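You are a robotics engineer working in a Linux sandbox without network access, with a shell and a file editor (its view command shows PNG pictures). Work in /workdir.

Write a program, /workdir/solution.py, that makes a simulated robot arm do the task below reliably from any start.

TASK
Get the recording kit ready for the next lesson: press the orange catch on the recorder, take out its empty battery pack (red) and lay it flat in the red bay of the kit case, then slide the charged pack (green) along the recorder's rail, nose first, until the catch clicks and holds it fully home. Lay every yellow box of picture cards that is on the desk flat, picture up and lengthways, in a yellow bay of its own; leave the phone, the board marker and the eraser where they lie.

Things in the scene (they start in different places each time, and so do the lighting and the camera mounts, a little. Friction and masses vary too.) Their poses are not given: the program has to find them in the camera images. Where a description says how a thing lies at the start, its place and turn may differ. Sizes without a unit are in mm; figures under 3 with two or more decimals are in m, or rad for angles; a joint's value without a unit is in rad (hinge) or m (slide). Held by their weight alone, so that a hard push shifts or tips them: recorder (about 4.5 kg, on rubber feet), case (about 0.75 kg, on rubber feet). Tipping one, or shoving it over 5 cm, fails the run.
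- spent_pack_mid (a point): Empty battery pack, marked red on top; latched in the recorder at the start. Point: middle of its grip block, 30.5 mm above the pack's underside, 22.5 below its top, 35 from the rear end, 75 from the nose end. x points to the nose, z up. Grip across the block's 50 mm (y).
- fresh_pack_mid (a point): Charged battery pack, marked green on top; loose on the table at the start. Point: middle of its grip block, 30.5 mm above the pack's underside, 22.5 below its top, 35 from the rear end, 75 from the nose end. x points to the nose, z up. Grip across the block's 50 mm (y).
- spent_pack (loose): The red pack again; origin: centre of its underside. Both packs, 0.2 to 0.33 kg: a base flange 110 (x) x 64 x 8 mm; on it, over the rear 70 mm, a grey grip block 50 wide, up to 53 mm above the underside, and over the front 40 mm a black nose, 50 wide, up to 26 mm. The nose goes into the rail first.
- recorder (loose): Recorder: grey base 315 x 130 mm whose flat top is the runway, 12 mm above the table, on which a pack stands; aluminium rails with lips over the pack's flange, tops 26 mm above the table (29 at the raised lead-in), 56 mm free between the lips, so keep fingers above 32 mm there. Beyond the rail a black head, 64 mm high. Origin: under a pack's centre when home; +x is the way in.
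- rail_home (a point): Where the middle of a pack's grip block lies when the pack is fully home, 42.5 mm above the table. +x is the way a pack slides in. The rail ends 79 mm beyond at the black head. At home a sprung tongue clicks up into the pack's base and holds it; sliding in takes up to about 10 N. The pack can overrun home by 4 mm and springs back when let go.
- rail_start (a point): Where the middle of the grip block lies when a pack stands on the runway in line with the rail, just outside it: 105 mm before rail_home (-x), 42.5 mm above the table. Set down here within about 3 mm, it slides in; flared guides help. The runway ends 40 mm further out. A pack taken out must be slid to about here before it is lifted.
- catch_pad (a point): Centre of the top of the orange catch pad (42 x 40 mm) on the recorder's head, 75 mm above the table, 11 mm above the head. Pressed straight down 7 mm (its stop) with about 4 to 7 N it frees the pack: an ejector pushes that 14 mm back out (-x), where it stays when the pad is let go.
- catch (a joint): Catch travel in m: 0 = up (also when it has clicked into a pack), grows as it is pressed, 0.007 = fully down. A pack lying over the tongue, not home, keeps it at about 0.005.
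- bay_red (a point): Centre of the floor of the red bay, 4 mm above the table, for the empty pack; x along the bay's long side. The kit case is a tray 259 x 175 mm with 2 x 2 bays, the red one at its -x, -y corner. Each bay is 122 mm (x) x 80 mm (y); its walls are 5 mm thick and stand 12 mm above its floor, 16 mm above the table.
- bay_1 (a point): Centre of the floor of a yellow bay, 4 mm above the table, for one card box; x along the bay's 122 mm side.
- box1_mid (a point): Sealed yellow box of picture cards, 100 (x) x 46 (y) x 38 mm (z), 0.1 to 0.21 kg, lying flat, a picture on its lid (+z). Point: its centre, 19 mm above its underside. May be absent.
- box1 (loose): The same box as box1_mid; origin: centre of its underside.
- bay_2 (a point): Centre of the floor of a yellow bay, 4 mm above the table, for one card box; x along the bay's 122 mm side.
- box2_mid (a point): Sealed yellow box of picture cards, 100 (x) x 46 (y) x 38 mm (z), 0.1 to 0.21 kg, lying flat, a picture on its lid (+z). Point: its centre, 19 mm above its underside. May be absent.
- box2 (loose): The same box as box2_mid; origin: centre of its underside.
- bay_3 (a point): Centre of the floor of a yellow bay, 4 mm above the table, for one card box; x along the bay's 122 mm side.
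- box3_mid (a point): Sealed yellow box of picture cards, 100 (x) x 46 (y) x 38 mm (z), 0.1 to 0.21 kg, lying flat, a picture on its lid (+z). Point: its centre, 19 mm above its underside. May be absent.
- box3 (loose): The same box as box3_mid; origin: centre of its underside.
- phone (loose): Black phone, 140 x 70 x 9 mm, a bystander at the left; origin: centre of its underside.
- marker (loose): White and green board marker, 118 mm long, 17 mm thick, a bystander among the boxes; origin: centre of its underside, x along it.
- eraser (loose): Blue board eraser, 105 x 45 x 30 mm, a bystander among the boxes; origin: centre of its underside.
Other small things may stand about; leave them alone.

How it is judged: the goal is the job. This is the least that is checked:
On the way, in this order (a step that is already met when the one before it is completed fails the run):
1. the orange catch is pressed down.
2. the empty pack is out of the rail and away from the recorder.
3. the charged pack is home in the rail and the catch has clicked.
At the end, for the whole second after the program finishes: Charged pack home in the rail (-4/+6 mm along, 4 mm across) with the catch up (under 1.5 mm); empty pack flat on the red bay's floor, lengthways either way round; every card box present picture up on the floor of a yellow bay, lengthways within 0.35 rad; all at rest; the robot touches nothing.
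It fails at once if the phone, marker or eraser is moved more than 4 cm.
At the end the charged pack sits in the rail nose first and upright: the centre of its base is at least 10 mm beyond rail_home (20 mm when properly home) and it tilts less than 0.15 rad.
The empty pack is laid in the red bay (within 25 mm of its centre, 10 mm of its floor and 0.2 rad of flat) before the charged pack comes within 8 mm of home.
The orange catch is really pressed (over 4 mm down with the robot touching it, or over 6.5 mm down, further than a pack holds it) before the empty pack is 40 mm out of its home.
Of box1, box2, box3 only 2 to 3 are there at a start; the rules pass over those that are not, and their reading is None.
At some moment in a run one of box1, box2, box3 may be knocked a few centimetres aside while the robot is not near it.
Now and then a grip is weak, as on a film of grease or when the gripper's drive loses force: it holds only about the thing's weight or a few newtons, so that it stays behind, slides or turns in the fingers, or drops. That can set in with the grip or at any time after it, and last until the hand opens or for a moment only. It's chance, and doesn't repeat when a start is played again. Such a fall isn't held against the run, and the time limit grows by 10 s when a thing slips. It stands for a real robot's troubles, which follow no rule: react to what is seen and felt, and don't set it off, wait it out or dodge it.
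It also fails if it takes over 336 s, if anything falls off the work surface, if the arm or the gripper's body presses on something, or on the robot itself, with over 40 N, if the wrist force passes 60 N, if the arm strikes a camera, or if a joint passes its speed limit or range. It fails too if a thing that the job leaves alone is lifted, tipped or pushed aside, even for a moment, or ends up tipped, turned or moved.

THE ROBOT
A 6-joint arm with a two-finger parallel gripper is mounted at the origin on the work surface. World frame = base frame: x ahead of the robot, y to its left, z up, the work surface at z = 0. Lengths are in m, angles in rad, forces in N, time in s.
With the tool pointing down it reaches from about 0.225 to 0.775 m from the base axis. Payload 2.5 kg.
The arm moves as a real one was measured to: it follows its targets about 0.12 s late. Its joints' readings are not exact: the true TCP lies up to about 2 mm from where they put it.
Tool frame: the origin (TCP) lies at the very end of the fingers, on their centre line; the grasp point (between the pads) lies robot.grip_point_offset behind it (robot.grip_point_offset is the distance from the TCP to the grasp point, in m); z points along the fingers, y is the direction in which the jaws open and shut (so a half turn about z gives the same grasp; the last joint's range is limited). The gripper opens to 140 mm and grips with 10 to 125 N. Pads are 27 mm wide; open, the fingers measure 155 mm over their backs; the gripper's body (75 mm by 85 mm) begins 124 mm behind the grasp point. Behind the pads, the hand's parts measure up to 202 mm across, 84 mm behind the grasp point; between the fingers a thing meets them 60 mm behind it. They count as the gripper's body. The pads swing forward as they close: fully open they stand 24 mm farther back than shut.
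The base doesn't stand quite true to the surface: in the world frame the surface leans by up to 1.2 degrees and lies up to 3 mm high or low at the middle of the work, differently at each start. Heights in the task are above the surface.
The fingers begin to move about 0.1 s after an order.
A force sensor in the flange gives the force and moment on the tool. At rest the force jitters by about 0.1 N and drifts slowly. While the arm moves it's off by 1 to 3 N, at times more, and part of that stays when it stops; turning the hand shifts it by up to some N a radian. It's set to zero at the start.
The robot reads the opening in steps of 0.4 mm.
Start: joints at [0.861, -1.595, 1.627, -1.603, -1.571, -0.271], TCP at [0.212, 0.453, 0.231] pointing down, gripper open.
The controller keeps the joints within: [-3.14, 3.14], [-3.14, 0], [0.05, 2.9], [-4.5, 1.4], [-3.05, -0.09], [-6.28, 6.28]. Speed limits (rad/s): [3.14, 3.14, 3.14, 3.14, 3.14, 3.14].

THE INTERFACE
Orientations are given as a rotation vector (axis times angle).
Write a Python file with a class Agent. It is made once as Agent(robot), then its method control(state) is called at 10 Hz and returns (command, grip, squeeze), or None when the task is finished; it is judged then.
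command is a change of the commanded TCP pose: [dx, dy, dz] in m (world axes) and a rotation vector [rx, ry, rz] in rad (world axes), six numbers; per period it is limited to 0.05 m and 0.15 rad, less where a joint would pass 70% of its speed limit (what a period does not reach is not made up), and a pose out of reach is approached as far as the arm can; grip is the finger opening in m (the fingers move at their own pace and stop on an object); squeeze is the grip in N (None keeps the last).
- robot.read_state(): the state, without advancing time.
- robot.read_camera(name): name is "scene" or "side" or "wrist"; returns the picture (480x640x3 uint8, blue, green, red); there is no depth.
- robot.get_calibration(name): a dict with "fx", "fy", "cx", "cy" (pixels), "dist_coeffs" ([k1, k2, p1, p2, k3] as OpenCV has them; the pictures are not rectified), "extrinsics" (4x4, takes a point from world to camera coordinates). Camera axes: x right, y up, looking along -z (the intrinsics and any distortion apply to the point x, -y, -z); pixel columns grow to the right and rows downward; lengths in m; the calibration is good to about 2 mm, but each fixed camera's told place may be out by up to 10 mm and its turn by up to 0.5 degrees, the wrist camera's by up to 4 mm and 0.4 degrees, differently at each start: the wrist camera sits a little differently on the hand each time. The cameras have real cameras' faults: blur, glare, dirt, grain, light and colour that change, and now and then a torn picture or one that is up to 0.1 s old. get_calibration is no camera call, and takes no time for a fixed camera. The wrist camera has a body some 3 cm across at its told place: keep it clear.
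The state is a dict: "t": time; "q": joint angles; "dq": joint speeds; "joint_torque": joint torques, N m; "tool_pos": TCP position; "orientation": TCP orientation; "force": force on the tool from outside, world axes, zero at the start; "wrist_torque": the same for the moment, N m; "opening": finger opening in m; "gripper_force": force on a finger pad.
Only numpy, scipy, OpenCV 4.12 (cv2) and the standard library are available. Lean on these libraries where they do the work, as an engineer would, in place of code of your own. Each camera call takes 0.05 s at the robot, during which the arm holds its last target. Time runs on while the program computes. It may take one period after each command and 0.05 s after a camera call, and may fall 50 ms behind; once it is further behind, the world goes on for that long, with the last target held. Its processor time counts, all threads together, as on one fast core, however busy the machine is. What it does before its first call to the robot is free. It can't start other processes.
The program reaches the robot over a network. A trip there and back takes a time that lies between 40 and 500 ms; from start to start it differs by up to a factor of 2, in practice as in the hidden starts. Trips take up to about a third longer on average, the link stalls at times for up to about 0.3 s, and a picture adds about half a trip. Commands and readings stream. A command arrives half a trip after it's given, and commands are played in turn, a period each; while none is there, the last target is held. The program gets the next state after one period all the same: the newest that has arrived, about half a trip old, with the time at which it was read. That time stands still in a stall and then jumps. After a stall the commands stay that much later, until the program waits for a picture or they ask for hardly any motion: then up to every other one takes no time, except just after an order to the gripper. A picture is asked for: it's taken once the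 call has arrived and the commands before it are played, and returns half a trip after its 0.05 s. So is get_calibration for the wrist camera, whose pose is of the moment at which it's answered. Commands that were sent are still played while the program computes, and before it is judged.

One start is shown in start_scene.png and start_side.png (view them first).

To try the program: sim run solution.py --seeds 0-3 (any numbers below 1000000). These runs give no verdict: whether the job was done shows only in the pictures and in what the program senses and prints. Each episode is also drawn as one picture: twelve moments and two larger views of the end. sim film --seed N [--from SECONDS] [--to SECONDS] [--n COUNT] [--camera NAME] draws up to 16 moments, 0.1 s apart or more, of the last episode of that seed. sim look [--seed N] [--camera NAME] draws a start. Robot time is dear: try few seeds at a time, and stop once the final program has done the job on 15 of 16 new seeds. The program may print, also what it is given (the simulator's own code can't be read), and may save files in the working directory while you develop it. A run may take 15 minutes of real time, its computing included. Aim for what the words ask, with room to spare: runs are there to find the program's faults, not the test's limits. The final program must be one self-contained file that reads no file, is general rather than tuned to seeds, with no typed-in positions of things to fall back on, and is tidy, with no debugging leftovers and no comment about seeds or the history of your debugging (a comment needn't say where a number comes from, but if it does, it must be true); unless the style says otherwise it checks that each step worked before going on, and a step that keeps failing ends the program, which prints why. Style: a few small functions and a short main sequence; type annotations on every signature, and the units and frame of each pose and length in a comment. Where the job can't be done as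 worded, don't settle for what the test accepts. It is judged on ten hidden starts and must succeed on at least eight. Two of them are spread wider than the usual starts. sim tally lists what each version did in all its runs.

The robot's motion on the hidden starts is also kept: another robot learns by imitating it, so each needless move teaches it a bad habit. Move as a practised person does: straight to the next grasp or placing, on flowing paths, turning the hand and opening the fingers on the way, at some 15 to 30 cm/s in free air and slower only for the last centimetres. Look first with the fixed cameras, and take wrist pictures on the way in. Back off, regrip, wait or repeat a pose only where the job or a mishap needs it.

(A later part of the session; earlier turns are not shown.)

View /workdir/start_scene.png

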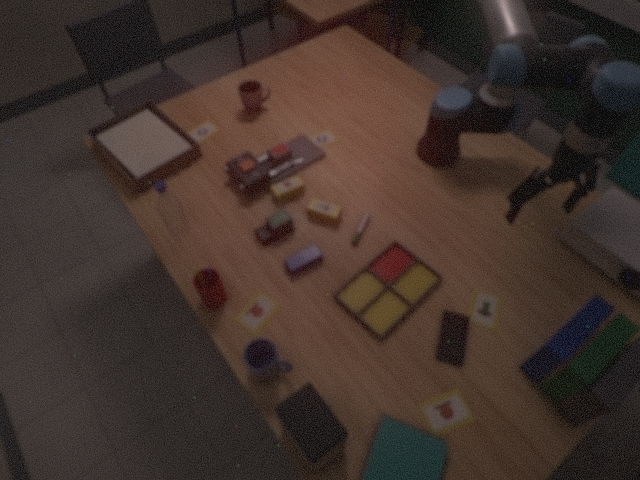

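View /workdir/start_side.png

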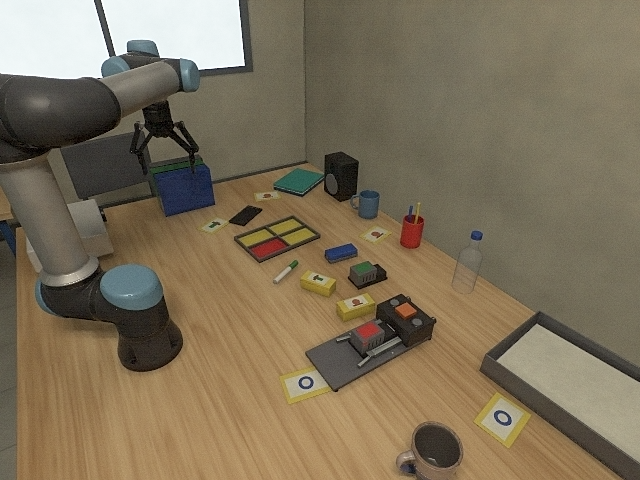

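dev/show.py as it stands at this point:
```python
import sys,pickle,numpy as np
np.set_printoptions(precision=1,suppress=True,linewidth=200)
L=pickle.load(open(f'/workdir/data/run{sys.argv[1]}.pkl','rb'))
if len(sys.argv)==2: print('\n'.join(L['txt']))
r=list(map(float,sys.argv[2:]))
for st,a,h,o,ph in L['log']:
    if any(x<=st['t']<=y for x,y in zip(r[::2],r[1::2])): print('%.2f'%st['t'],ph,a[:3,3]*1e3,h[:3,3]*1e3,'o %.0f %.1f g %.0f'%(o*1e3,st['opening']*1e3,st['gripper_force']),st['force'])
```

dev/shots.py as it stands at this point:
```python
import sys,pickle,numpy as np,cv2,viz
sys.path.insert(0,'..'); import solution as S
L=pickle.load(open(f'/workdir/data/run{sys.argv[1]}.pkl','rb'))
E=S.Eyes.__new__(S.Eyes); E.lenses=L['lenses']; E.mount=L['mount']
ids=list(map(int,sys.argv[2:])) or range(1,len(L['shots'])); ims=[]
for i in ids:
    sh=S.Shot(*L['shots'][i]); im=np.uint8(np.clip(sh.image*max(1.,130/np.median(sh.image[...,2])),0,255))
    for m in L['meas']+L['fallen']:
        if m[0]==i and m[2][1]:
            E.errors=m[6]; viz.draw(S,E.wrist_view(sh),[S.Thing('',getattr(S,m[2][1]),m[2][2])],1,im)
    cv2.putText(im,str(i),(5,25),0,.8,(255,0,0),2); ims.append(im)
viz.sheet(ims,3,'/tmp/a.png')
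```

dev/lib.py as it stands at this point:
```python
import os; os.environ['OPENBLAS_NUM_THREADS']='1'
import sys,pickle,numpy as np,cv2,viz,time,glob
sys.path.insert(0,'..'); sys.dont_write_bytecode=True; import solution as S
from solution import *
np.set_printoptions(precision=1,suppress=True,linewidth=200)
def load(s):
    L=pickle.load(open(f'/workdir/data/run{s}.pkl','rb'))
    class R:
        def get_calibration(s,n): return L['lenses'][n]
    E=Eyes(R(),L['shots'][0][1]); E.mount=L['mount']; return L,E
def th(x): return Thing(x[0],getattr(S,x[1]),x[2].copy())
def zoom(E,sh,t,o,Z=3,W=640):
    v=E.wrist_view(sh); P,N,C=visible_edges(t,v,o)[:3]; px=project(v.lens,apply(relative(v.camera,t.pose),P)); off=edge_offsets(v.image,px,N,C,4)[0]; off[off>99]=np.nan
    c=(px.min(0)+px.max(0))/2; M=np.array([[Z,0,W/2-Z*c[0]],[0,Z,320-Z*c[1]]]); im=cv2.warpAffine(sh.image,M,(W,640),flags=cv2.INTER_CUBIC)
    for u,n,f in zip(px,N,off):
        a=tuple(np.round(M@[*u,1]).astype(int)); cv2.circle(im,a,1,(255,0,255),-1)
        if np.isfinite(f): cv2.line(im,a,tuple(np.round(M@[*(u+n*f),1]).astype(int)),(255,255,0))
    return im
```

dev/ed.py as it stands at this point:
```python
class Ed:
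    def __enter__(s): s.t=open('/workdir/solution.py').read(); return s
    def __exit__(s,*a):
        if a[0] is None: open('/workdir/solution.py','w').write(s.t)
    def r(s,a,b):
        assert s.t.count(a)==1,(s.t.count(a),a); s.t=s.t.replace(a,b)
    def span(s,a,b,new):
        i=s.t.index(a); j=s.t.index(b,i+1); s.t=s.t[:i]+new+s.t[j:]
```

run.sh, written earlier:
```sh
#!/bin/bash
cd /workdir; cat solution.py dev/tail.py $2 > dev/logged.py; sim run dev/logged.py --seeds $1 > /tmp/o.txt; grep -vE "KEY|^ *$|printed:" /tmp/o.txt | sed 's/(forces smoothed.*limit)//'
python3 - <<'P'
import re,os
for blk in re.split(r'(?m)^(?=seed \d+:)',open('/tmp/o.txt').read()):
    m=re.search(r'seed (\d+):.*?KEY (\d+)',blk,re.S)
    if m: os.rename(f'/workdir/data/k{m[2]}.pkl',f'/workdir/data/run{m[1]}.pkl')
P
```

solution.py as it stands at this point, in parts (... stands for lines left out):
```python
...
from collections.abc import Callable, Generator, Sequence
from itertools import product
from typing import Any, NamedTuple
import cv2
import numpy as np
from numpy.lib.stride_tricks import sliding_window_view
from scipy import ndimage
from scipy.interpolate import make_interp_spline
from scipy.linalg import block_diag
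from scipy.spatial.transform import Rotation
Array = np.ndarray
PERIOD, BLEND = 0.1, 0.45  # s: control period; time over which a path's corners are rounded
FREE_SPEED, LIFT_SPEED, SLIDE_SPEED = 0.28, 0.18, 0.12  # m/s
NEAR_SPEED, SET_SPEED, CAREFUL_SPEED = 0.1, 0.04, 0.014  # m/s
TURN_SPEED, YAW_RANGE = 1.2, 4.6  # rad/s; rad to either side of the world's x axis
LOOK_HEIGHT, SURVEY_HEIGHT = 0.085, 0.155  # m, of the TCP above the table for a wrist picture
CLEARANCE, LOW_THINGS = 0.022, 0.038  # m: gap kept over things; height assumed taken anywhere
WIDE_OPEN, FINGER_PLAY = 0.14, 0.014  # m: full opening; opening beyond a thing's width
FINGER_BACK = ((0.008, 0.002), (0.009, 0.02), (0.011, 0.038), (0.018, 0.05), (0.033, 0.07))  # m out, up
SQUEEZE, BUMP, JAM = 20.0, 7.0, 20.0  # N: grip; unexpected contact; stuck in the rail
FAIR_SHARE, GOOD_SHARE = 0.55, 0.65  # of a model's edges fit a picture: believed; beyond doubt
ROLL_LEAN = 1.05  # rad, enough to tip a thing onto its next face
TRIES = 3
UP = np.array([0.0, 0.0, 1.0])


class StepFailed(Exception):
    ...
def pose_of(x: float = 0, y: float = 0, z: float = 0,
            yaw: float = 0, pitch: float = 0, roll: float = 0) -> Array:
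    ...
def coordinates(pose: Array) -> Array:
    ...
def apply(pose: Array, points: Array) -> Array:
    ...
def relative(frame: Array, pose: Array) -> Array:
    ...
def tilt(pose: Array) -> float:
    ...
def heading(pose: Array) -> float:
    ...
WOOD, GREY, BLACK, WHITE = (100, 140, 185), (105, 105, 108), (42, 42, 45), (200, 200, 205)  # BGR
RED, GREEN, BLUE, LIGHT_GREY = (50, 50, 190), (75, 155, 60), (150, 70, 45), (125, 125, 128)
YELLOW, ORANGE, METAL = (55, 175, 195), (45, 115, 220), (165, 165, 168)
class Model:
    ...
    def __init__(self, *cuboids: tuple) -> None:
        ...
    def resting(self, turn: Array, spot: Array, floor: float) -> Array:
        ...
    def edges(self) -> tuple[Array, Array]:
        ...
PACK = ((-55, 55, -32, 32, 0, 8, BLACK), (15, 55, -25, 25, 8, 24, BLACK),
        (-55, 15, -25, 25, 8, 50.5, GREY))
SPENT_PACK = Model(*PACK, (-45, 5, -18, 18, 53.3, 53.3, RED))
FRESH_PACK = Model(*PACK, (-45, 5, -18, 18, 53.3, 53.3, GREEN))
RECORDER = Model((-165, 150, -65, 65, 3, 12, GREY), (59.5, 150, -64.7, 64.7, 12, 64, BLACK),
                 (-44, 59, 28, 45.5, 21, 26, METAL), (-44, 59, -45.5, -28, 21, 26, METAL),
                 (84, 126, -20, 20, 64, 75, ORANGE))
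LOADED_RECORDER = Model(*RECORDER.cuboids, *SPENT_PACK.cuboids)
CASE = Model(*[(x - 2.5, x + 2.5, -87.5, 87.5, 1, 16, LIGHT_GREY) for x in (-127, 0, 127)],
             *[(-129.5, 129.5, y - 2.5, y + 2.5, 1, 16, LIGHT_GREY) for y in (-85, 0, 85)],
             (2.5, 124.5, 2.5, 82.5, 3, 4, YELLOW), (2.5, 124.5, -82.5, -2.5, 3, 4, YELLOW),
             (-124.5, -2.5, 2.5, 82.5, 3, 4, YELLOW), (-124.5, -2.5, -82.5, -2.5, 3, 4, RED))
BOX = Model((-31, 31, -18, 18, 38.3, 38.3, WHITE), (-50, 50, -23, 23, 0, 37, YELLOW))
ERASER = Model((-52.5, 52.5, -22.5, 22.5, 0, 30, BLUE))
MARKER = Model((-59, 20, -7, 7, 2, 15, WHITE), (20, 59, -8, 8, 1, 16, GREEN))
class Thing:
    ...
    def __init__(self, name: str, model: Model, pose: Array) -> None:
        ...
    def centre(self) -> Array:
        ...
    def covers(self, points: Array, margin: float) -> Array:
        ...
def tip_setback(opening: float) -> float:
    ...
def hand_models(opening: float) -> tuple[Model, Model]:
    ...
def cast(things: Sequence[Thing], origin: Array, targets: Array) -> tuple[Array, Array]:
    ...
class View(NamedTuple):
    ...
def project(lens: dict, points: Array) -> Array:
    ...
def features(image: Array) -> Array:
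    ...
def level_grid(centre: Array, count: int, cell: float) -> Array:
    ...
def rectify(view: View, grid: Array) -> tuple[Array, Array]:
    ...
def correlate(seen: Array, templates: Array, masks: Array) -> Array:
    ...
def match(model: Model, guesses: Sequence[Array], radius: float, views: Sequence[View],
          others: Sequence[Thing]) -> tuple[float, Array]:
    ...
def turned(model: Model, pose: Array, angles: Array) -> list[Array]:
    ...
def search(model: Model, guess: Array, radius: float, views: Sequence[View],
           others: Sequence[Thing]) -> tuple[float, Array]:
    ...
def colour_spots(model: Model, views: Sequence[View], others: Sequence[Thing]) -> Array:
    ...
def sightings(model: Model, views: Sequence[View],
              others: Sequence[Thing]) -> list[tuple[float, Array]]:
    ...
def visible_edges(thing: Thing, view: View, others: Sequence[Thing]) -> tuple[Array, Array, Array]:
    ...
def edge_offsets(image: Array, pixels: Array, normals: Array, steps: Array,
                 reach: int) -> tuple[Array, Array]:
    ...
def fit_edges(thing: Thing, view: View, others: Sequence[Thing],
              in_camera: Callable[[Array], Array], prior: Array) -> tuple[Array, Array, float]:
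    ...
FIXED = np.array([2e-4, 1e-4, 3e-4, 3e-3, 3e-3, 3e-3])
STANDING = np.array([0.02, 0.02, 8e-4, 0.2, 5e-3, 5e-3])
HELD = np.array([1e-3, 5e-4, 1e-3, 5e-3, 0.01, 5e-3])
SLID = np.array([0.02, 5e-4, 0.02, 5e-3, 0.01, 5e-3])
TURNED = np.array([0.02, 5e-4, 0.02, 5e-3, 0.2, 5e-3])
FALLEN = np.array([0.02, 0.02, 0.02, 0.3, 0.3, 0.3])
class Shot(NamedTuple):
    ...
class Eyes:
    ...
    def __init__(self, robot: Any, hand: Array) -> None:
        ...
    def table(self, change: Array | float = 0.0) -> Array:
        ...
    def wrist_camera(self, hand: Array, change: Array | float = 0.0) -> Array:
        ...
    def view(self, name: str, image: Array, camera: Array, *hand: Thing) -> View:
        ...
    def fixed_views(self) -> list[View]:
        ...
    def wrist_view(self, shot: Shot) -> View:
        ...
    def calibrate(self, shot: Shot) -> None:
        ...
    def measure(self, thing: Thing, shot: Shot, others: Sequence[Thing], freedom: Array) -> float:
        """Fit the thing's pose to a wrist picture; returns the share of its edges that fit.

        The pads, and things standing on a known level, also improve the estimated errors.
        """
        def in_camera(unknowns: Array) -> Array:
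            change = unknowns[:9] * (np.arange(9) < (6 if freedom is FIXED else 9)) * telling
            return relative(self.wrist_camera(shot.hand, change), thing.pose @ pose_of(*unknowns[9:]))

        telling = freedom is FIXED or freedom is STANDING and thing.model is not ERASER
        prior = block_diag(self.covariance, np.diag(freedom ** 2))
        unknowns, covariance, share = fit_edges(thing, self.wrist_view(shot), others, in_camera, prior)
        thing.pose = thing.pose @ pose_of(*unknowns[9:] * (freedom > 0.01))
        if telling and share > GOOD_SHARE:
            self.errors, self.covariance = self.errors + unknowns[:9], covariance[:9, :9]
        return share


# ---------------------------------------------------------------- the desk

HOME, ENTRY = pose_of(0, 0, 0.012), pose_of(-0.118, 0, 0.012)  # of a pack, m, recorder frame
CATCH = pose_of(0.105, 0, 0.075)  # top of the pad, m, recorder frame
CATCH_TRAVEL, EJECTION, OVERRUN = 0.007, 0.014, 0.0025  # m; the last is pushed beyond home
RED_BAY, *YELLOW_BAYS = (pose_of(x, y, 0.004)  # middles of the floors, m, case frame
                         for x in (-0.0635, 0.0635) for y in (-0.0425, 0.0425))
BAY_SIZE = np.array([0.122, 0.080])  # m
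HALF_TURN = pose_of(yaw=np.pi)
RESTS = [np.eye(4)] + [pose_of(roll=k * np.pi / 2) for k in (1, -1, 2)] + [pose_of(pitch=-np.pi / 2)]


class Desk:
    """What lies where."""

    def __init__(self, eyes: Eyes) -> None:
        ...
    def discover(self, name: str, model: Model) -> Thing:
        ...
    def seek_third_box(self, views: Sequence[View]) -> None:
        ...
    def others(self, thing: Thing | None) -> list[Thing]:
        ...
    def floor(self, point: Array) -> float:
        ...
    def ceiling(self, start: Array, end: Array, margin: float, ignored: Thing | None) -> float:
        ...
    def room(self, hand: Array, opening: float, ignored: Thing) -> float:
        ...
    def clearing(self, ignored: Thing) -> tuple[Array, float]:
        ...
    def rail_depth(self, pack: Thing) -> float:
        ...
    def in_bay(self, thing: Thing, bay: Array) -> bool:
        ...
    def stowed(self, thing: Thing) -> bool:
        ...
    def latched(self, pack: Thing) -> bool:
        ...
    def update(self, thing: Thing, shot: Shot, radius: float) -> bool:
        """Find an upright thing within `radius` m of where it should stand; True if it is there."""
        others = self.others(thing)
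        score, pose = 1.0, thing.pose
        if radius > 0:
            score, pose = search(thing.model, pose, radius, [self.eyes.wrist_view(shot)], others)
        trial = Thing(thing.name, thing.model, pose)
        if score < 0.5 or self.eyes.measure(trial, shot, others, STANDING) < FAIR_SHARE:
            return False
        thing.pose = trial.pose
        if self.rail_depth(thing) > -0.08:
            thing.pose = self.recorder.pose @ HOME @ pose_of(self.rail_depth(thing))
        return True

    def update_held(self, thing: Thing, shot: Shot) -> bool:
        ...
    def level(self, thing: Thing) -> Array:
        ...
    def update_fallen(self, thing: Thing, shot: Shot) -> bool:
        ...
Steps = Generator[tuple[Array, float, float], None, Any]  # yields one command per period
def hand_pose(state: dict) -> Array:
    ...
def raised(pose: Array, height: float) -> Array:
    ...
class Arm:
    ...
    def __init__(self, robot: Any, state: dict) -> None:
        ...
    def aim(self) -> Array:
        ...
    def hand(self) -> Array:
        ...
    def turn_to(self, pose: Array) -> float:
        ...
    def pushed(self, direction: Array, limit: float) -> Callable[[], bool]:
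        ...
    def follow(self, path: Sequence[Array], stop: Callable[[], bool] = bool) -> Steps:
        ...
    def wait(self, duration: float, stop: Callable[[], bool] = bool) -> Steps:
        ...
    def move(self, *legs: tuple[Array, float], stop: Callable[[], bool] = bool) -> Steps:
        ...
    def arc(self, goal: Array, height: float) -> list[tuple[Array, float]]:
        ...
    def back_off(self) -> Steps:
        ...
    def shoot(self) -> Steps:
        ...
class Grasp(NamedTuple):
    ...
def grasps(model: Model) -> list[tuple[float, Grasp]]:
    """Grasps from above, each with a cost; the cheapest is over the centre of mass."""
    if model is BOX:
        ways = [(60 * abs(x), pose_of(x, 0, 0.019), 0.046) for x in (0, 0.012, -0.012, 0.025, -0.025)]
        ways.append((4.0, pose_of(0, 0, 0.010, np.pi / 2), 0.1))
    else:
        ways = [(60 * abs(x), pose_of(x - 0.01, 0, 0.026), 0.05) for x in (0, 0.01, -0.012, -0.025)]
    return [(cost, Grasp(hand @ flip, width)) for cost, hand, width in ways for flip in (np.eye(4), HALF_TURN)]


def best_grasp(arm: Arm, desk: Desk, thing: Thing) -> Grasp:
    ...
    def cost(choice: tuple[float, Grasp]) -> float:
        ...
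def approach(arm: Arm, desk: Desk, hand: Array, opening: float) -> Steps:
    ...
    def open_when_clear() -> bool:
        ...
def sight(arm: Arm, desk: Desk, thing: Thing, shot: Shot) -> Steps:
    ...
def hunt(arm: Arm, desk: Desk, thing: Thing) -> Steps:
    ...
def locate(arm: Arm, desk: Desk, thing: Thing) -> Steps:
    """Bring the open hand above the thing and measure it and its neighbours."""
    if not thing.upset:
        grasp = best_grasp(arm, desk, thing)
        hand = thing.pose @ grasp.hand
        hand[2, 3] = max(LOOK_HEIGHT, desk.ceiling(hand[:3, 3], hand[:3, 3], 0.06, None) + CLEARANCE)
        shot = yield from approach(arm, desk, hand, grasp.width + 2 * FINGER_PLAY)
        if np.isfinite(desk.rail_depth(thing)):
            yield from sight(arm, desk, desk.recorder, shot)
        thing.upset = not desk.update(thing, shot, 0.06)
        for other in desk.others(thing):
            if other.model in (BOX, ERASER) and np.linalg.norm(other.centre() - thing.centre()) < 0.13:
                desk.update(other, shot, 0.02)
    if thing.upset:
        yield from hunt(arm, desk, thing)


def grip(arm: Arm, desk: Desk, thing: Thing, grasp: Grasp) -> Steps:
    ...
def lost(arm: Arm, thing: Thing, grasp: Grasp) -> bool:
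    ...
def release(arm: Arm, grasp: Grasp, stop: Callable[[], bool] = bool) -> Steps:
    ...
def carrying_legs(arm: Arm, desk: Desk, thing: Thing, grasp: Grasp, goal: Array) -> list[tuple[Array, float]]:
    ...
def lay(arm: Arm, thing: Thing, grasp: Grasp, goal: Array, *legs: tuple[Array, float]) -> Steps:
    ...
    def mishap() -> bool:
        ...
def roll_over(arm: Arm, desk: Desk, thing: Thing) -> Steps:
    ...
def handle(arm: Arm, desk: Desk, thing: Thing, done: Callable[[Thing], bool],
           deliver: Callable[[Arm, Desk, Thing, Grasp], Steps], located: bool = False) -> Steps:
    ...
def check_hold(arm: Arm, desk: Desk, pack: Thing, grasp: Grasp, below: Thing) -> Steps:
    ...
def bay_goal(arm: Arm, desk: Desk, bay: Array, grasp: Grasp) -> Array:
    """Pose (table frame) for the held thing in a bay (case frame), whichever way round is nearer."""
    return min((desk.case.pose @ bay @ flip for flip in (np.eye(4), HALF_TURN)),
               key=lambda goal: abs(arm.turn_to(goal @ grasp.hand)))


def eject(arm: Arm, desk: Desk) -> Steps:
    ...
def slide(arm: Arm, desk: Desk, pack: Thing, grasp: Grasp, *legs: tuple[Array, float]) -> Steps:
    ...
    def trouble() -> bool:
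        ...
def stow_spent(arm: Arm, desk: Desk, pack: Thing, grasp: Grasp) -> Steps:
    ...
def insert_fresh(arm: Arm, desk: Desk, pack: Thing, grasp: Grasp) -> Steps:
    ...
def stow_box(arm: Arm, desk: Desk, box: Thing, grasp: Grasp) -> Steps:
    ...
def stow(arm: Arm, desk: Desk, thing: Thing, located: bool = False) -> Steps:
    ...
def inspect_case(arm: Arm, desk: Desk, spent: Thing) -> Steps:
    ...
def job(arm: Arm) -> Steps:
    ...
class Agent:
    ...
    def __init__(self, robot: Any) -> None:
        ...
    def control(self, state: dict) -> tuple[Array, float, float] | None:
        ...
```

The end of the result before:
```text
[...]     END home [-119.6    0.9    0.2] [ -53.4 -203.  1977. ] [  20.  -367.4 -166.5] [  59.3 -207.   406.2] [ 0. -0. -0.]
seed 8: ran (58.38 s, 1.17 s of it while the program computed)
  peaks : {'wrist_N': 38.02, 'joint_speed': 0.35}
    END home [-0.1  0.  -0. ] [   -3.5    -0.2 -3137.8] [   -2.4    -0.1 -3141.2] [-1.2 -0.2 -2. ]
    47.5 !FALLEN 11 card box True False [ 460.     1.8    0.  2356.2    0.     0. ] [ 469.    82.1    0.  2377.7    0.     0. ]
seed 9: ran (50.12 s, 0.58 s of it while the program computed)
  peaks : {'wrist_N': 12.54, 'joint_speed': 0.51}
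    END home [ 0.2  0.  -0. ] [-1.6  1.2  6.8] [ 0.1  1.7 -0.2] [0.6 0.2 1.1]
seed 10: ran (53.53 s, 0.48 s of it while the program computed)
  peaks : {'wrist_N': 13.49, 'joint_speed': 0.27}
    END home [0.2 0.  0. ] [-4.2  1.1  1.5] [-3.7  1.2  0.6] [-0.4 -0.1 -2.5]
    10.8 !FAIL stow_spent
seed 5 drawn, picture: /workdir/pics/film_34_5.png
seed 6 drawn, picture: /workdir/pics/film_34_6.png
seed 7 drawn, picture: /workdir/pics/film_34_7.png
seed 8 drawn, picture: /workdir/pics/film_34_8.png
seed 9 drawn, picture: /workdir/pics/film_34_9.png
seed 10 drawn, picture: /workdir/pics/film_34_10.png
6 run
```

```bash
cd /workdir/dev; python3 show.py 7 | cut -c1-150 | tail -22;  cat > peak.py <<'E'
import sys,pickle,numpy as np
for s in sys.argv[1:]:
    L=pickle.load(open(f'/workdir/data/run{s}.pkl','rb')); st,a,h,o,ph=max(L['log'],key=lambda x:np.linalg.norm(x[0]['force'])); print(s,round(st['t'],1),ph,st['force'].round(1))
E
python3 peak.py 5 6 7 8 9 10; python3 show.py 10 9 11.2; python3 show.py 8 | cut -c1-120 | tail -24; python3 shots.py 7 4 6 7;  cp /tmp/a.png /tmp/b.png; python3 shots.py 8 8 10 11;python3 -c "
import cv2,numpy as np
cv2.imwrite('/tmp/a.png',np.vstack([cv2.imread(f'/tmp/{c}.png') for c in 'ba']))"
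```

View /tmp/a.png

```text
17.3 > release
17.6 > locate charged pack
20.3    meas 5 charged pack STANDING 0.94 0.96 [  604.3    44.7     0.  -1519.4] [ 0.9 -0.2 -1.1 -1.2  0.9  2.3 -0.5 -0.7 16. ]
20.3 > grip charged pack
21.7 > insert_fresh charged pack
23.9 > check_hold charged pack recorder
24.5    meas 6 recorder STANDING 0.94 0.74 [ 541.2 -231.3    0.  -126.1] [ 0.9 -0.2 -1.  -1.2  0.8  2.4 -0.5 -0.6 15.8]
24.5    meas 6 charged pack HELD 0.94 0.93 [ 0.  0.  0.  0.  0. -0.] [ 0.9 -0.2 -1.  -1.2  0.8  2.4 -0.5 -0.6 15.8]
27.6 > release
27.9 > locate charged pack
29.4    meas 7 recorder STANDING 0.94 0.78 [ 538.6 -231.9    0.  -128.4] [ 0.9 -0.2 -1.  -1.2  0.8  2.6 -0.4 -0.9 15.7]
29.4    meas 7 charged pack STANDING 0.93 0.61 [ 497.6 -225.9   12.  3015.2] [ 0.9 -0.2 -1.  -1.2  0.8  2.6 -0.4 -0.9 15.7]
29.4 > grip charged pack
30.9 > insert_fresh charged pack
34.5 > check_hold charged pack recorder
35.1    meas 8 recorder STANDING 0.93 0.08 [ 531.9 -236.7    0.  -154.5] [ 0.9 -0.2 -1.  -1.2  0.8  2.6 -0.4 -0.9 15.7]
35.1    MISS 8 recorder 0.93
35.7    meas 9 recorder STANDING 0.63 0.04 [  643.6  -144.      0.  -1839.9] [ 0.9 -0.2 -1.  -1.2  0.8  2.6 -0.4 -0.9 15.7]
35.7    MISS 9 recorder 0.63
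36.3    meas 10 recorder STANDING 0.63 0.04 [  639.1  -148.4     0.  -1854.1] [ 0.9 -0.2 -1.  -1.2  0.8  2.6 -0.4 -0.9 15.7]
36.3    MISS 10 recorder 0.63
36.9    MISS 11 recorder 0.36
5 27.7 insert_fresh [-4.7 -0.1  7. ]
6 28.4 insert_fresh [-12.8  -4.2   9.4]
7 31.5 insert_fresh [  3.9  -0.7 -32.4]
8 32.0 insert_fresh [-2.5  2.3 37.6]
9 29.7 insert_fresh [-10.6   2.2   7.7]
10 33.4 insert_fresh [-7.2 -2.6  7.7]
9.04 grip [446.  372.8  38. ] [445.9 372.7  41.4] o 38 64.2 g 0 [ 1.6  0.9 -0.2]
9.12 grip [446.  372.8  38. ] [445.9 372.7  39.1] o 38 64.2 g 0 [ 1.3  0.6 -0.1]
9.23 grip [446.  372.8  38. ] [445.9 372.8  38.1] o 38 64.2 g 0 [ 1.3  0.4 -0. ]
9.33 grip [446.  372.8  38. ] [445.9 372.8  38. ] o 38 54.1 g 0 [ 1.2  0.4 -0.7]
9.43 stow_spent [445.8 372.8  38. ] [446.  372.8  38.2] o 38 49.2 g 25 [0.7 0.5 2. ]
9.53 stow_spent [443.3 373.2  38. ] [446.1 372.9  38.2] o 38 49.2 g 25 [0.7 1.4 1.9]
9.63 stow_spent [436.2 374.4  38. ] [446.  372.8  38.1] o 38 49.6 g 7 [ 1.8  1.4 -0.1]
9.74 stow_spent [425.2 376.3  38. ] [446.  372.9  38.1] o 38 50.0 g 6 [1.4 1.  0. ]
9.82 stow_spent [413.4 378.3  38. ] [446.  372.9  38.1] o 38 50.0 g 5 [ 1.7  1.3 -0.3]
9.93 stow_spent [401.6 380.3  38. ] [444.6 373.1  38.1] o 38 50.0 g 6 [2.  1.3 0.1]
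10.03 stow_spent [389.8 382.3  38. ] [440.1 373.8  38. ] o 38 50.0 g 5 [ 1.9  1.5 -0.3]
10.13 stow_spent [377.9 384.4  38. ] [431.7 375.3  38. ] o 38 50.0 g 5 [2.4 1.7 0. ]
10.23 stow_spent [366.1 386.4  38. ] [420.9 377.2  38.1] o 38 50.0 g 5 [1.9 1.1 0.5]
10.33 stow_spent [355.2 388.2  38. ] [409.2 379.2  38.1] o 38 50.0 g 5 [ 1.9  0.9 -0.4]
10.43 stow_spent [348.  389.5  38. ] [397.4 381.2  38.1] o 38 50.0 g 4 [ 2.2  0.6 -0.4]
10.53 release [348.  389.5  38. ] [386.5 383.   38.1] o 64 40.7 g 0 [ 1.9  0.3 -0.4]
10.64 release [348.  389.5  38. ] [372.7 385.3  38. ] o 64 38.0 g 0 [ 1.   0.9 -0.2]
10.71 release [348.  389.5  38. ] [365.1 386.6  38.1] o 64 38.0 g 0 [1.5 0.3 0.2]
10.83 locate [348.  389.5  38.3] [354.  388.5  38.1] o 64 38.0 g 0 [ 0.3  0.7 -0.5]
10.93 locate [348.  389.5  42. ] [349.6 389.3  38.1] o 64 42.1 g 0 [0.4 1.6 0.2]
11.03 locate [348.  389.5  52.9] [348.2 389.5  38. ] o 64 63.8 g 0 [0.8 0.9 0.2]
11.14 locate [348.1 389.4  69.4] [348.  389.5  38. ] o 64 64.2 g 0 [1.1 1.3 0.2]
33.5 > release
33.7 > locate charged pack
35.3    meas 8 recorder STANDING 0.92 0.83 [502.3 208.5   0.  143.7] [ 1.3  0.3 -0.7  0.5  1.6  2.1  0.3 10.9 -4.9]
35.3    meas 8 charged pack STANDING 0.95 0.83 [502.  209.7  12.  173.3] [ 1.3  0.2 -0.6  0.5  1.8  2.7  0.2 10.  -4.7]
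35.3 > locate card box
37.4    meas 9 card box STANDING 0.86 0.71 [ 678.4  103.9    0.  3103.8] [ 1.3  0.2 -0.6  0.6  1.9  2.7  0.2 10.  -4.7]
37.4    meas 9 eraser STANDING 0.86 0.70 [658.4  18.7   0.   85.7] [ 1.3  0.2 -0.6  0.6  1.9  2.7  0.2 10.  -4.7]
37.4 > grip card box
39.2 > stow_box card box
39.2 > lay card box
42.9 > release
43.2 > locate card box
46.0    MISS 10 card box 0.47
46.0 > hunt card box
47.5    meas 11 card box STANDING 0.41 0.85 [ 469.    82.1    0.  2377.7] [ 1.3  0.2 -0.6  0.5  1.8  2.8  0.2  9.8 -4.7]
47.5 !FALLEN 11 card box True False [ 460.     1.8    0.  2356.2    0.     0. ] [ 469.    82.1    0.  2377.7    0.     0
47.5 > grip card box
49.9 > stow_box card box
49.9 > lay card box
53.4 > release
55.9    meas 12 kit case STANDING 0.41 0.73 [ 452.7 -411.     0.   -34.8] [ 1.1  0.  -0.6  0.4  0.7  3.8 -0.1  8.  -3.4]
55.9    meas 12 empty pack STANDING 0.70 0.71 [ 386.5 -451.5    4.   -36.8] [ 1.1  0.  -0.6  0.4  0.7  3.8 -0.1  8.  -3.
55.9    meas 12 card box STANDING 0.80 0.84 [ 387.2 -366.4    4.  3110.6] [ 1.  -0.1 -0.5  0.3  0.3  4.3 -0.2  7.1 -2.8]
55.9    meas 12 card box STANDING 0.91 0.70 [ 515.2 -370.7    4.  3107.1] [ 1.  -0.1 -0.5  0.3  0.4  4.4 -0.1  7.  -3. ]
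```

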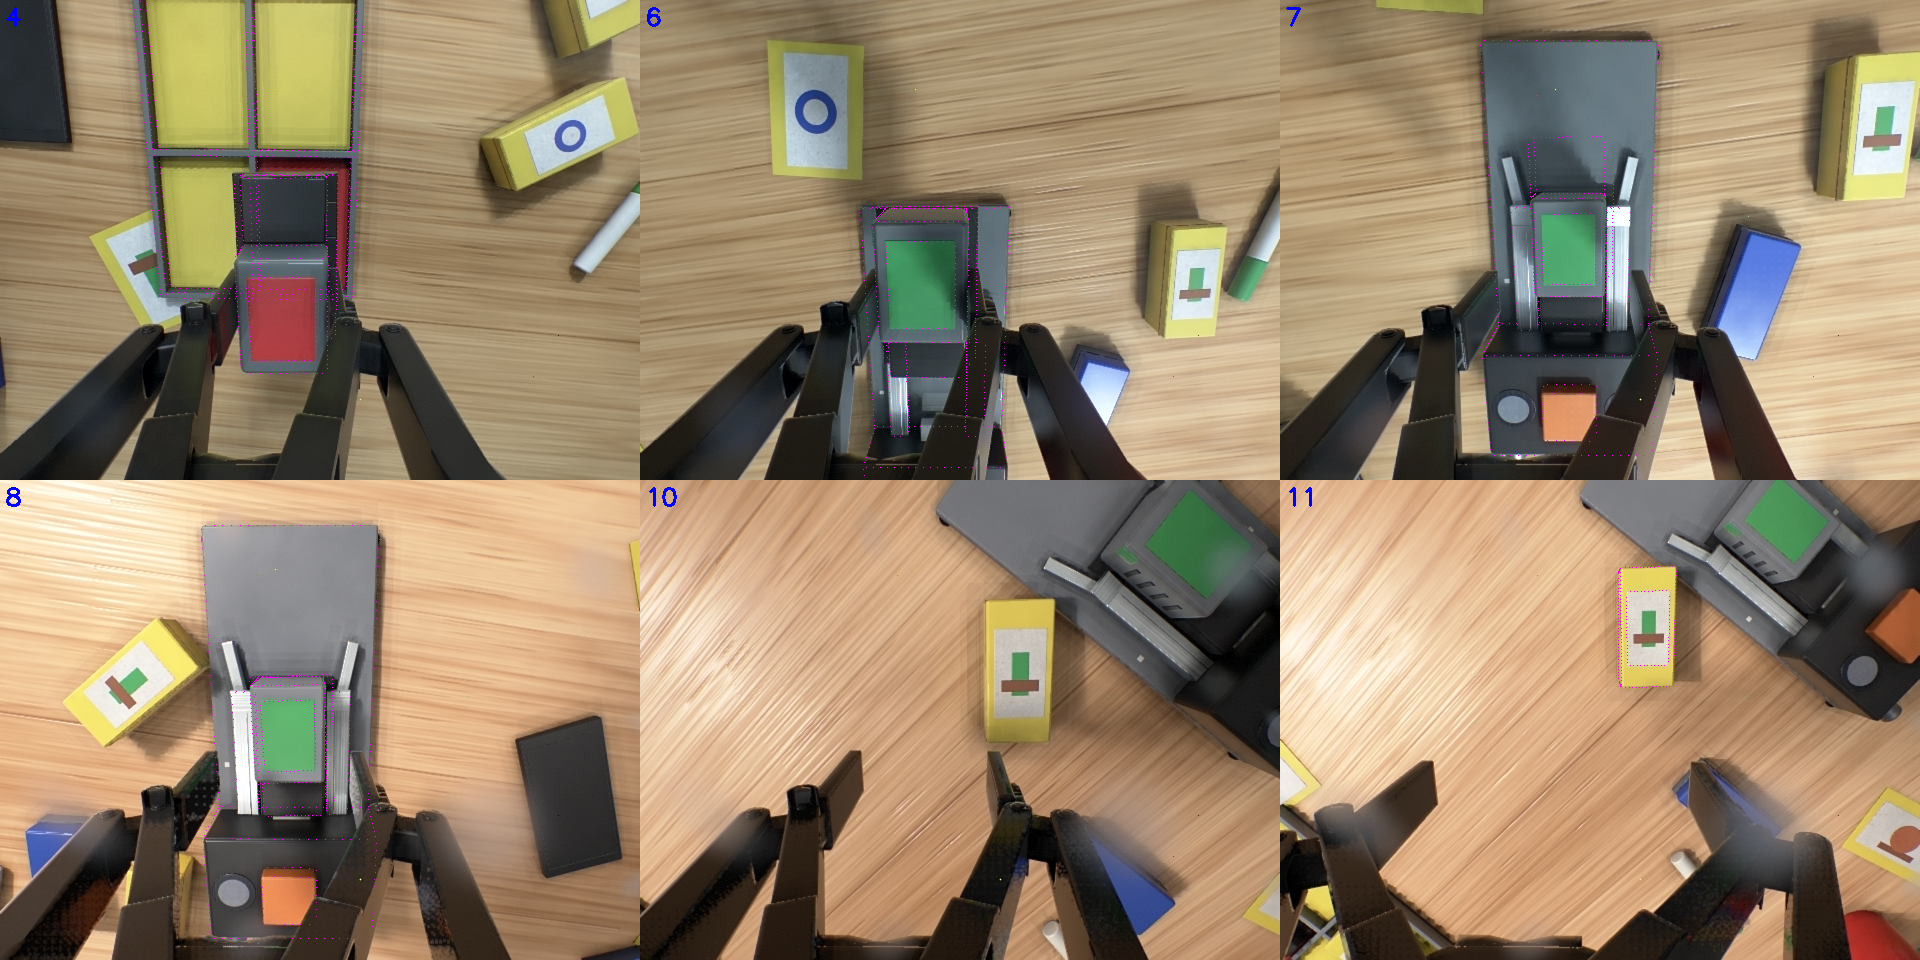

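```bash
cd /workdir/dev; python3 show.py 8 | cut -c1-150 | head -30; python3 show.py 8 25.5 27 30.8 33.8
```

```text
0.2    meas 0 hand FIXED 0.00 1.00 [ 212.4  452.6  231.2 1132. ] [ 0.9  0.7 -0.6  0.2 -0.3  0.4  0.   0.   0. ]
0.2 > eject
4.7    meas 1 recorder STANDING 0.87 0.65 [499.1 207.    0.  149.9] [ 0.9  0.7 -0.6  0.2 -0.3  0.4  0.   0.   0. ]
6.8 > locate empty pack
8.7    meas 2 recorder STANDING 0.87 0.77 [499.1 207.1   0.  150.6] [ 0.8  0.5 -0.5  0.1 -0.7  1.1 -1.5 12.5 -3.3]
8.7    meas 2 empty pack STANDING 0.94 0.81 [483.5 205.8  12.  162. ] [ 0.7  0.6 -0.5  0.1 -0.9  0.9 -1.6 10.5  1.3]
8.7 > grip empty pack
10.2 > stow_spent empty pack
11.5 > check_hold empty pack recorder
12.4    meas 3 recorder STANDING 0.94 0.98 [498.4 207.8   0.  151.2] [ 0.7  0.7 -0.5  0.1 -0.9  0.4 -1.3 11.5  1.8]
12.4    meas 3 empty pack HELD 0.94 0.90 [ 0. -0.  0. -0.  0. -0.] [ 0.7  0.7 -0.5  0.1 -0.9  0.4 -1.3 11.5  1.8]
15.7 > check_hold empty pack kit case
16.4    meas 4 kit case STANDING 0.81 0.77 [ 449.9 -411.5    0.   -34.5] [ 0.9  0.8 -0.7  0.2 -0.  -0.1 -0.2 10.4 -4.5]
16.4    meas 4 empty pack HELD 0.81 0.86 [0. 0. 0. 0. 0. 0.] [ 0.9  0.8 -0.7  0.2 -0.  -0.1 -0.2 10.4 -4.5]
16.4 > lay empty pack
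17.8 > release
18.1 > locate charged pack
21.0    meas 5 charged pack STANDING 0.91 0.92 [  607.8  -116.8     0.  -2504.4] [ 1.1  0.6 -0.7  0.3  0.6  0.9 -0.  10.6 -5.3]
21.0 > grip charged pack
22.6 > insert_fresh charged pack
23.3 > locate charged pack
24.7    meas 6 charged pack STANDING 0.92 0.93 [  607.9  -116.9     0.  -2506.9] [ 1.2  0.4 -0.6  0.4  1.   1.6  0.1 10.9 -5.8]
24.7 > grip charged pack
26.3 > insert_fresh charged pack
29.5 > check_hold charged pack recorder
30.4    meas 7 recorder STANDING 0.92 0.79 [501.9 209.    0.  147.3] [ 1.1  0.3 -0.6  0.4  0.9  2.3  0.2 10.3 -5.5]
30.4    meas 7 charged pack HELD 0.92 0.86 [ 0.  0.  0.  0.  0. -0.] [ 1.1  0.3 -0.6  0.4  0.9  2.3  0.2 10.3 -5.5]
33.5 > release
33.7 > locate charged pack
35.3    meas 8 recorder STANDING 0.92 0.83 [502.3 208.5   0.  143.7] [ 1.3  0.3 -0.7  0.5  1.6  2.1  0.3 10.9 -4.9]
25.53 grip [ 615.9 -111.    26. ] [ 615.9 -111.    58.1] o 64 64.2 g 0 [-1.3  2.5 -0.1]
25.63 grip [ 615.9 -111.    26. ] [ 616. -111.   48.] o 64 64.2 g 0 [-0.7  2.   0.5]
25.73 grip [ 615.9 -111.    26. ] [ 615.9 -111.    38.6] o 38 64.2 g 0 [-1.5  1.6  0.5]
25.82 grip [ 615.9 -111.    26. ] [ 615.8 -110.9   31.8] o 38 64.2 g 0 [-0.7  1.2  0.1]
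25.92 grip [ 615.9 -111.    26. ] [ 615.8 -110.9   27.9] o 38 64.2 g 0 [-1.   2.   0.1]
26.02 grip [ 615.9 -111.    26. ] [ 615.8 -111.    26.4] o 38 64.2 g 0 [-1.3  1.7  0.6]
26.06 grip [ 615.9 -111.    26. ] [ 615.8 -110.9   26.1] o 38 64.2 g 0 [-1.4  1.5  0.8]
26.06 grip [ 615.9 -111.    26. ] [ 615.8 -110.9   26.1] o 38 64.2 g 0 [-1.4  1.5  0.8]
26.33 insert_fresh [ 615.9 -111.    26.3] [ 616.  -111.    26.1] o 38 49.2 g 22 [-1.5  1.6  1.7]
26.43 insert_fresh [ 615.9 -111.    30. ] [ 616.  -110.9   26.1] o 38 49.2 g 22 [-1.4  1.7  1.9]
26.53 insert_fresh [ 615.9 -111.    40.9] [ 616.  -111.    26.1] o 38 49.2 g 22 [-1.3  1.7  1.7]
26.62 insert_fresh [ 615.9 -111.    57.5] [ 616.  -111.    26.1] o 38 49.2 g 22 [-1.4  1.8  1.7]
26.72 insert_fresh [ 615.9 -111.    75.5] [ 616.  -111.    26.1] o 38 49.2 g 22 [-1.3  2.   1.5]
26.83 insert_fresh [ 615.9 -110.9   93.5] [ 615.8 -110.9   26.2] o 38 49.2 g 21 [-1.   2.  -2.7]
26.90 insert_fresh [ 614.8 -109.6  109.6] [ 615.6 -110.9   27.3] o 38 49.2 g 21 [-1.5  2.2 -2.6]
30.84 insert_fresh [375.  190.1  59.6] [372.  188.6 121.8] o 38 49.2 g 23 [ 6.6  3.6 -2.1]
30.95 insert_fresh [375.3 190.2  51.1] [372.4 188.8 116.7] o 38 49.2 g 23 [ 6.3  4.  -1. ]
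31.02 insert_fresh [375.3 190.2  46.3] [372.8 188.9 110.2] o 38 49.2 g 23 [ 5.6  3.1 -1.7]
31.15 insert_fresh [375.6 190.3  42.6] [373.8 189.4  90.3] o 38 49.2 g 23 [ 7.3  3.9 -2.1]
31.24 insert_fresh [377.  190.5  40. ] [374.3 189.7  75.3] o 38 49.2 g 23 [ 5.8  3.5 -1.8]
31.32 insert_fresh [380.  190.9  39. ] [374.6 189.9  64.5] o 38 49.2 g 23 [ 6.3  2.4 -3.4]
31.45 insert_fresh [383.9 191.5  38.8] [374.9 190.1  51.9] o 38 49.2 g 23 [ 6.4  3.4 -3.5]
31.53 insert_fresh [387.8 192.1  38.7] [375.1 190.2  47.2] o 38 49.2 g 23 [ 6.8  4.2 -2.6]
31.63 insert_fresh [391.8 192.7  38.6] [375.6 190.2  43.3] o 38 49.2 g 23 [ 6.3  4.2 -2.1]
31.75 insert_fresh [396.6 193.4  41.5] [377.9 190.7  40.9] o 38 49.2 g 26 [ 1.   2.4 23.6]
31.85 insert_fresh [404.3 194.5  41.2] [381.6 191.4  40.7] o 38 49.2 g 27 [-2.5  2.2 33.5]
31.92 insert_fresh [414.9 196.1  41.2] [384.1 191.8  40.6] o 38 49.2 g 27 [-1.6  2.1 35.3]
32.05 insert_fresh [426.7 197.8  41.2] [389.5 192.5  40.6] o 38 49.2 g 27 [-2.5  2.3 37.6]
32.13 insert_fresh [438.6 199.6  41.4] [392.6 193.   40.8] o 38 49.2 g 26 [ 0.8  2.8 21.3]
32.25 insert_fresh [450.4 201.3  41.4] [397.8 193.6  41.3] o 38 49.2 g 24 [5.3 3.5 1.9]
32.33 insert_fresh [461.8 203.   41.4] [404.  194.5  41.3] o 38 49.2 g 24 [5.6 3.4 1.9]
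32.45 insert_fresh [470.8 204.4  41.4] [415.7 196.2  41.4] o 38 49.2 g 24 [5.  2.9 1.8]
32.54 insert_fresh [476.6 205.2  41.4] [426.2 197.8  41.5] o 38 49.2 g 24 [5.4 3.7 1.1]
32.63 insert_fresh [480.8 205.8  41.4] [437.  199.4  41.5] o 38 49.2 g 24 [5.  3.9 1.2]
32.74 insert_fresh [484.7 206.4  41.4] [449.7 201.2  41.6] o 38 49.2 g 24 [5.9 2.6 2.7]
32.83 insert_fresh [488.7 207.   41.4] [458.7 202.6  41.6] o 38 49.2 g 24 [3.7 2.1 3.6]
32.94 insert_fresh [492.1 207.5  42.1] [468.9 204.1  41.6] o 38 49.2 g 25 [-12.   -0.6  19.4]
33.04 insert_fresh [494.  207.8  42.1] [475.5 205.1  41.6] o 38 49.2 g 24 [5.8 3.5 3.7]
33.14 insert_fresh [494.5 207.9  42.1] [479.9 205.7  41.6] o 38 49.2 g 25 [-1.   1.7  9.9]
33.23 insert_fresh [494.5 207.9  42.1] [483.5 206.3  41.6] o 38 49.2 g 24 [-1.7  1.4  9.2]
33.35 insert_fresh [494.5 207.9  42.1] [488.  206.9  41.8] o 38 49.2 g 24 [-2.   1.6  8.3]
33.45 release [494.5 207.9  42.1] [491.  207.4  42. ] o 64 49.2 g 24 [-1.4  1.8  5.4]
33.53 release [494.5 207.9  42.1] [492.7 207.6  42. ] o 64 49.2 g 24 [-0.8  1.7  4.8]
33.65 release [494.5 207.9  42.1] [493.7 207.8  42. ] o 64 49.2 g 24 [-0.6  1.5  4.7]
33.74 locate [494.5 207.9  42.4] [493.9 207.8  42. ] o 64 49.2 g 24 [-0.4  1.5  4.2]
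```

```bash
cd /workdir/dev; cat > t6.py <<'E'
from lib import *
for s in sys.argv[1:]:
  L,E=load(s); E.errors=L['meas'][-1][6].copy(); out=''
  for m in L['meas']:
    if m[4]!='STANDING' or m[7]<.55 or m[1][0]=='eraser': continue
    sh=Shot(*L['shots'][m[0]]); t=th(m[2]); o=[th(o) for o in m[3]]; z=min((0,.004,.012),key=lambda z:abs(z-m[1][2][2,3]))
    E.measure(t,sh,o,np.array([.02,.02,.02,.2,.005,.005])); out+=' %d%s %.1f'%(m[0],t.name[:3],(t.pose[2,3]-z)*1e3)
  print(s,E.errors[6:]*1e3,out)
  for p in ('stow_spent','insert_fresh'):
    print('   ',' '.join('%.1f:%.0f'%(h[2,3]*1e3,st['force'][2]) for st,a,h,o,ph in L['log'][::2] if ph==p and 0.036<h[2,3]<.044))
E
python3 t6.py 4 5 6 7 8 9 10
```

```text
4 [ 2.9 16.8 -4.8]  1rec -0.9 2rec -0.8 2emp 3.5 3rec 0.8 4kit 0.2 5cha 0.9 6rec 0.1 7rec -0.8 7cha -0.7 8car 2.4 9car -0.1 10kit -1.8 10emp -1.0 10car 2.3 10car 3.6
    38.2:3 38.2:3 38.2:2 38.1:1 37.9:-1 37.8:-2 37.9:-2 37.7:-2 37.7:-2 39.0:-2
    39.8:-3 38.7:-3 38.5:-2 38.4:-2 38.4:-2 38.3:-2 38.2:2 38.3:3 38.3:6
5 [-2.1  3.  18.1]  1rec -1.0 2rec -0.8 2emp 4.1 3rec 0.6 4kit 0.4 5cha 0.6 5car -5.7 6rec 0.6 7rec -0.3 7cha -0.7 8car -0.3 9car -1.3 10kit -0.1 10emp 3.0 10car -2.4 10car 0.5
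    38.2:3 38.2:3 38.1:1 38.0:-1 38.0:-1 37.9:-2 37.6:-3 37.6:-3 41.8:-5
    40.8:-3 38.7:-2 38.5:-2 38.4:-2 38.5:-1 38.5:-0 38.5:3 38.6:1 38.6:6
6 [ 2.5 18.1  3.2]  1rec -1.2 2rec -1.4 2emp 2.3 3rec 0.8 4kit 1.2 5cha -0.6 6rec 1.3 7rec 1.0 7cha -2.3 8car 0.1 8car 3.7 9car -0.1 10car 1.4 11kit 0.4 11emp -1.7 11car -2.8 11car 2.6 11car 1.1
    38.2:3 38.2:3 38.2:1 38.0:-1 37.8:-2 37.9:-2 37.9:-1 37.7:-0 37.7:0 39.0:-1
    40.8:-1 38.7:-3 38.6:-0 38.5:-0 38.6:1 38.7:2 38.8:5 38.9:8 38.9:9
7 [-0.4 -0.9 15.7]  1rec -1.5 2rec -1.5 2emp 2.5 3rec 0.2 4kit -0.1 5cha 1.0 6rec 4.8 7rec 0.8 7cha 1.2
    38.2:3 38.2:3 38.2:1 38.0:-1 37.8:-5 37.6:-7 37.5:-8 37.2:-3 37.2:-3 39.1:-4
    43.7:-3 40.1:-2 38.7:-2 38.5:-2 38.4:-2 38.4:-1 38.4:-2 38.4:0 38.5:3 38.5:5 38.1:3 38.1:0 43.2:-32
8 [-0.1  7.  -3. ]  1rec -1.5 2rec -1.6 2emp 2.4 3rec 1.4 4kit 0.9 5cha 0.1 6cha 0.4 7rec 0.7 8rec 0.6 8cha -1.5 9car -0.8 11car -0.3 12kit -1.0 12emp -1.3 12car -3.2 12car 11.5
    38.2:3 38.2:4 38.3:2 38.2:-1 38.1:-1 37.9:-2 37.4:-3 37.4:-3 39.2:-4
    41.4:-3 43.3:-2 40.7:34 40.6:38 41.3:2 41.4:2 41.5:1 41.6:4 41.6:4 41.6:9
9 [ 0.7 13.5 -5.9]  1rec -1.4 2rec -0.9 2emp 2.5 3rec 1.3 4kit 0.7 5cha 0.9 6rec 1.0 7rec 0.7 7cha -0.1 8car 0.1 9car -1.7 10kit 0.3 10emp -0.3 10car 0.6 10car -2.1
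    38.1:2 38.2:2 38.1:0 38.1:-0 38.1:-0 38.1:-1 37.5:0 37.5:-1 41.7:-4
    37.2:-4 40.9:-3 39.0:1 38.9:3 38.8:2 38.8:2 38.8:2 38.8:4 38.8:7 38.8:8
10 [ 1.3 18.1  7. ]  1rec -1.6 2rec -1.3 2emp 2.9 3rec -0.7 3emp 1.9 4rec 0.7 5kit 0.7 6cha -0.8 7rec 0.3 8rec 0.7 8cha -0.5 9car -0.4 10car 2.0 11kit -0.7 11emp -1.8 11car 2.7 11car 0.8
    38.2:2 38.1:-0 38.1:-0 38.0:-0 38.1:1 38.1:-0 38.2:3 38.2:2 38.2:1 38.1:-0 37.9:-1 37.9:-2 37.9:-1 37.8:-2 37.8:-1 38.0:-2
    42.1:-3 38.9:-3 38.6:-2 38.6:-0 38.6:1 38.6:1 38.8:4 38.9:3 38.8:8
```

```bash
cd /workdir/dev; python3 show.py 8 26.8 30.4 | awk '{printf "%s ", $0 ~ /g [0-9]+/ ? substr($0,index($0," g "),5) : ""}'; python3 - <<'E'
from ed import Ed
with Ed() as e:
    e.r('''    return [(cost, Grasp(hand @ flip, width)) for cost, hand, width in ways for flip in (np.eye(4), HALF_TURN)]''','''    flips = EITHER_WAY[:1] if model is FRESH_PACK else EITHER_WAY  # the camera has to face the rail
    return [(cost, Grasp(hand @ flip, width)) for cost, hand, width in ways for flip in flips]''')
    e.r("HALF_TURN = pose_of(yaw=np.pi)","EITHER_WAY = [np.eye(4), pose_of(yaw=np.pi)]"); e.r("(np.eye(4), HALF_TURN)","EITHER_WAY")
    e.r('''        if radius > 0:
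            score, pose = search(''','''        if radius > 0 and self.rail_depth(thing) > IN_RAIL:
            score, pose = match(thing.model, [pose], radius, [self.eyes.wrist_view(shot)], others)
        elif radius > 0:
            score, pose = search(''')
    e.r("self.rail_depth(thing) > -0.08","self.rail_depth(thing) > IN_RAIL"); e.r("CATCH = pose_of(","IN_RAIL = -0.08  # m from home: further in than this the rail keeps a pack in line\nCATCH = pose_of(")
    e.r("desk.update(thing, shot, 0.06)","desk.update(thing, shot, 0.11 if thing.model is BOX else 0.06)")
    e.r("telling = freedom is FIXED or freedom is STANDING and thing.model is not ERASER","telling = freedom is FIXED or freedom is STANDING and thing.model not in (BOX, ERASER, SPENT_PACK)")
    e.r("telling and share > GOOD_SHARE","telling and share >= FAIR_SHARE")
    e.r("FAIR_SHARE, GOOD_SHARE = 0.55, 0.65  # of a model's edges fit a picture: believed; beyond doubt","FAIR_SHARE = 0.55  # of a model's edges have to fit a picture")
E
cat > inj_drop.py <<'E'
_done=set(); _open=[0]; _rng=np.random.default_rng(); _wait={}
def _inject(ag,state,r):
    held=[t for t in (_D[0].things if _D else []) if t.pose[2,3]>.055 and not t.upset]
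    if held and state['gripper_force']>10 and id(held[0]) not in _done and 'roll_over' not in _ph:
        k=id(held[0]); _wait[k]=_wait.get(k,_rng.integers(1,9))-1
        if _wait[k]<=0: _done.add(k); _open[0]=3; _p('!INJECT',held[0].name)
    if _open[0]: _open[0]-=1; return r[0],.062,r[2]
    return r
E
./run.sh 11-13 dev/inj_drop.py
```

```text
 g 21  g 21  g 21  g 23  g 23  g 23  g 23  g 23  g 23  g 23  g 23  g 23  g 23  g 23  g 23  g 23  g 23  g 23  g 23  g 23  g 23  g 23  g 23  g 23  g 23  g 23  g 23  g 23  g 23  g 23  g 23 seed 11: stopped at 76.48 s: the force at the wrist passed 60 N (76.48 s, 4.53 s of it while the program computed)
  peaks : {'wrist_N': 63.64, 'joint_speed': 0.55}
seed 12: stopped at 106.94 s: the force at the wrist passed 60 N (106.94 s, 4.42 s of it while the program computed)
  peaks : {'wrist_N': 60.35, 'joint_speed': 0.7}
seed 13: ran (100.97 s, 4.09 s of it while the program computed)
  peaks : {'wrist_N': 17.06, 'joint_speed': 0.5}
    END home [-1.6  0.   0. ] [    2.2     0.9 -3135.3] [ 2.   3.8 -2.3] [-0.9 -0.1  1.2]
    14.0 !INJECT empty pack
    14.9 !FAIL stow_spent
    16.9 !FALLEN 4 empty pack True False [ 381.7 -140.4   97.1 -115.6   -0.9    0.5] [ 400.3 -203.4    0.  -235.     0.     0. ]
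    30.5 !INJECT charged pack
    32.9 !FALLEN 7 charged pack True False [  407.4  -194.9    97.1 -1914.3    -3.6     7. ] [  406.7  -179.8     0.  -2251.      0.      0. ]
    49.0 !INJECT card box
    50.0 !FAIL lay
    50.0 !FAIL stow_box
    51.7 !FALLEN 11 card box True True [ 574.8  222.8   79.3 2726.9    1.    -0.1] [  555.8   279.     19.   -128.5    45.  -1639.6]
    57.7 !FAIL grip
    59.4 !FALLEN 12 card box True True [  555.8   279.     19.   -128.5    45.  -1639.6] [ 603.4  199.    25.4 2560.7  -27.3 1575.7]
    71.5 !FALLEN 13 card box True False [ 345.  -154.    14.4 -445.2    0.   520.8] [ 349.2 -147.4    0.  2682.6    0.     0. ]
    83.1 !FAIL lay
    83.1 !FAIL stow_box
    86.9 !INJECT card box
    87.9 !FAIL lay
    87.9 !FAIL stow_box
    89.6 !FALLEN 16 card box True True [554.  311.8  79.5 105.1  -0.9  -0.7] [552.7 261.5  10.6 164.4 -24.4 400.2]
seed 11 drawn, picture: /workdir/pics/film_37_11.png
seed 12 drawn, picture: /workdir/pics/film_37_12.png
seed 13 drawn, picture: /workdir/pics/film_37_13.png
3 run
```

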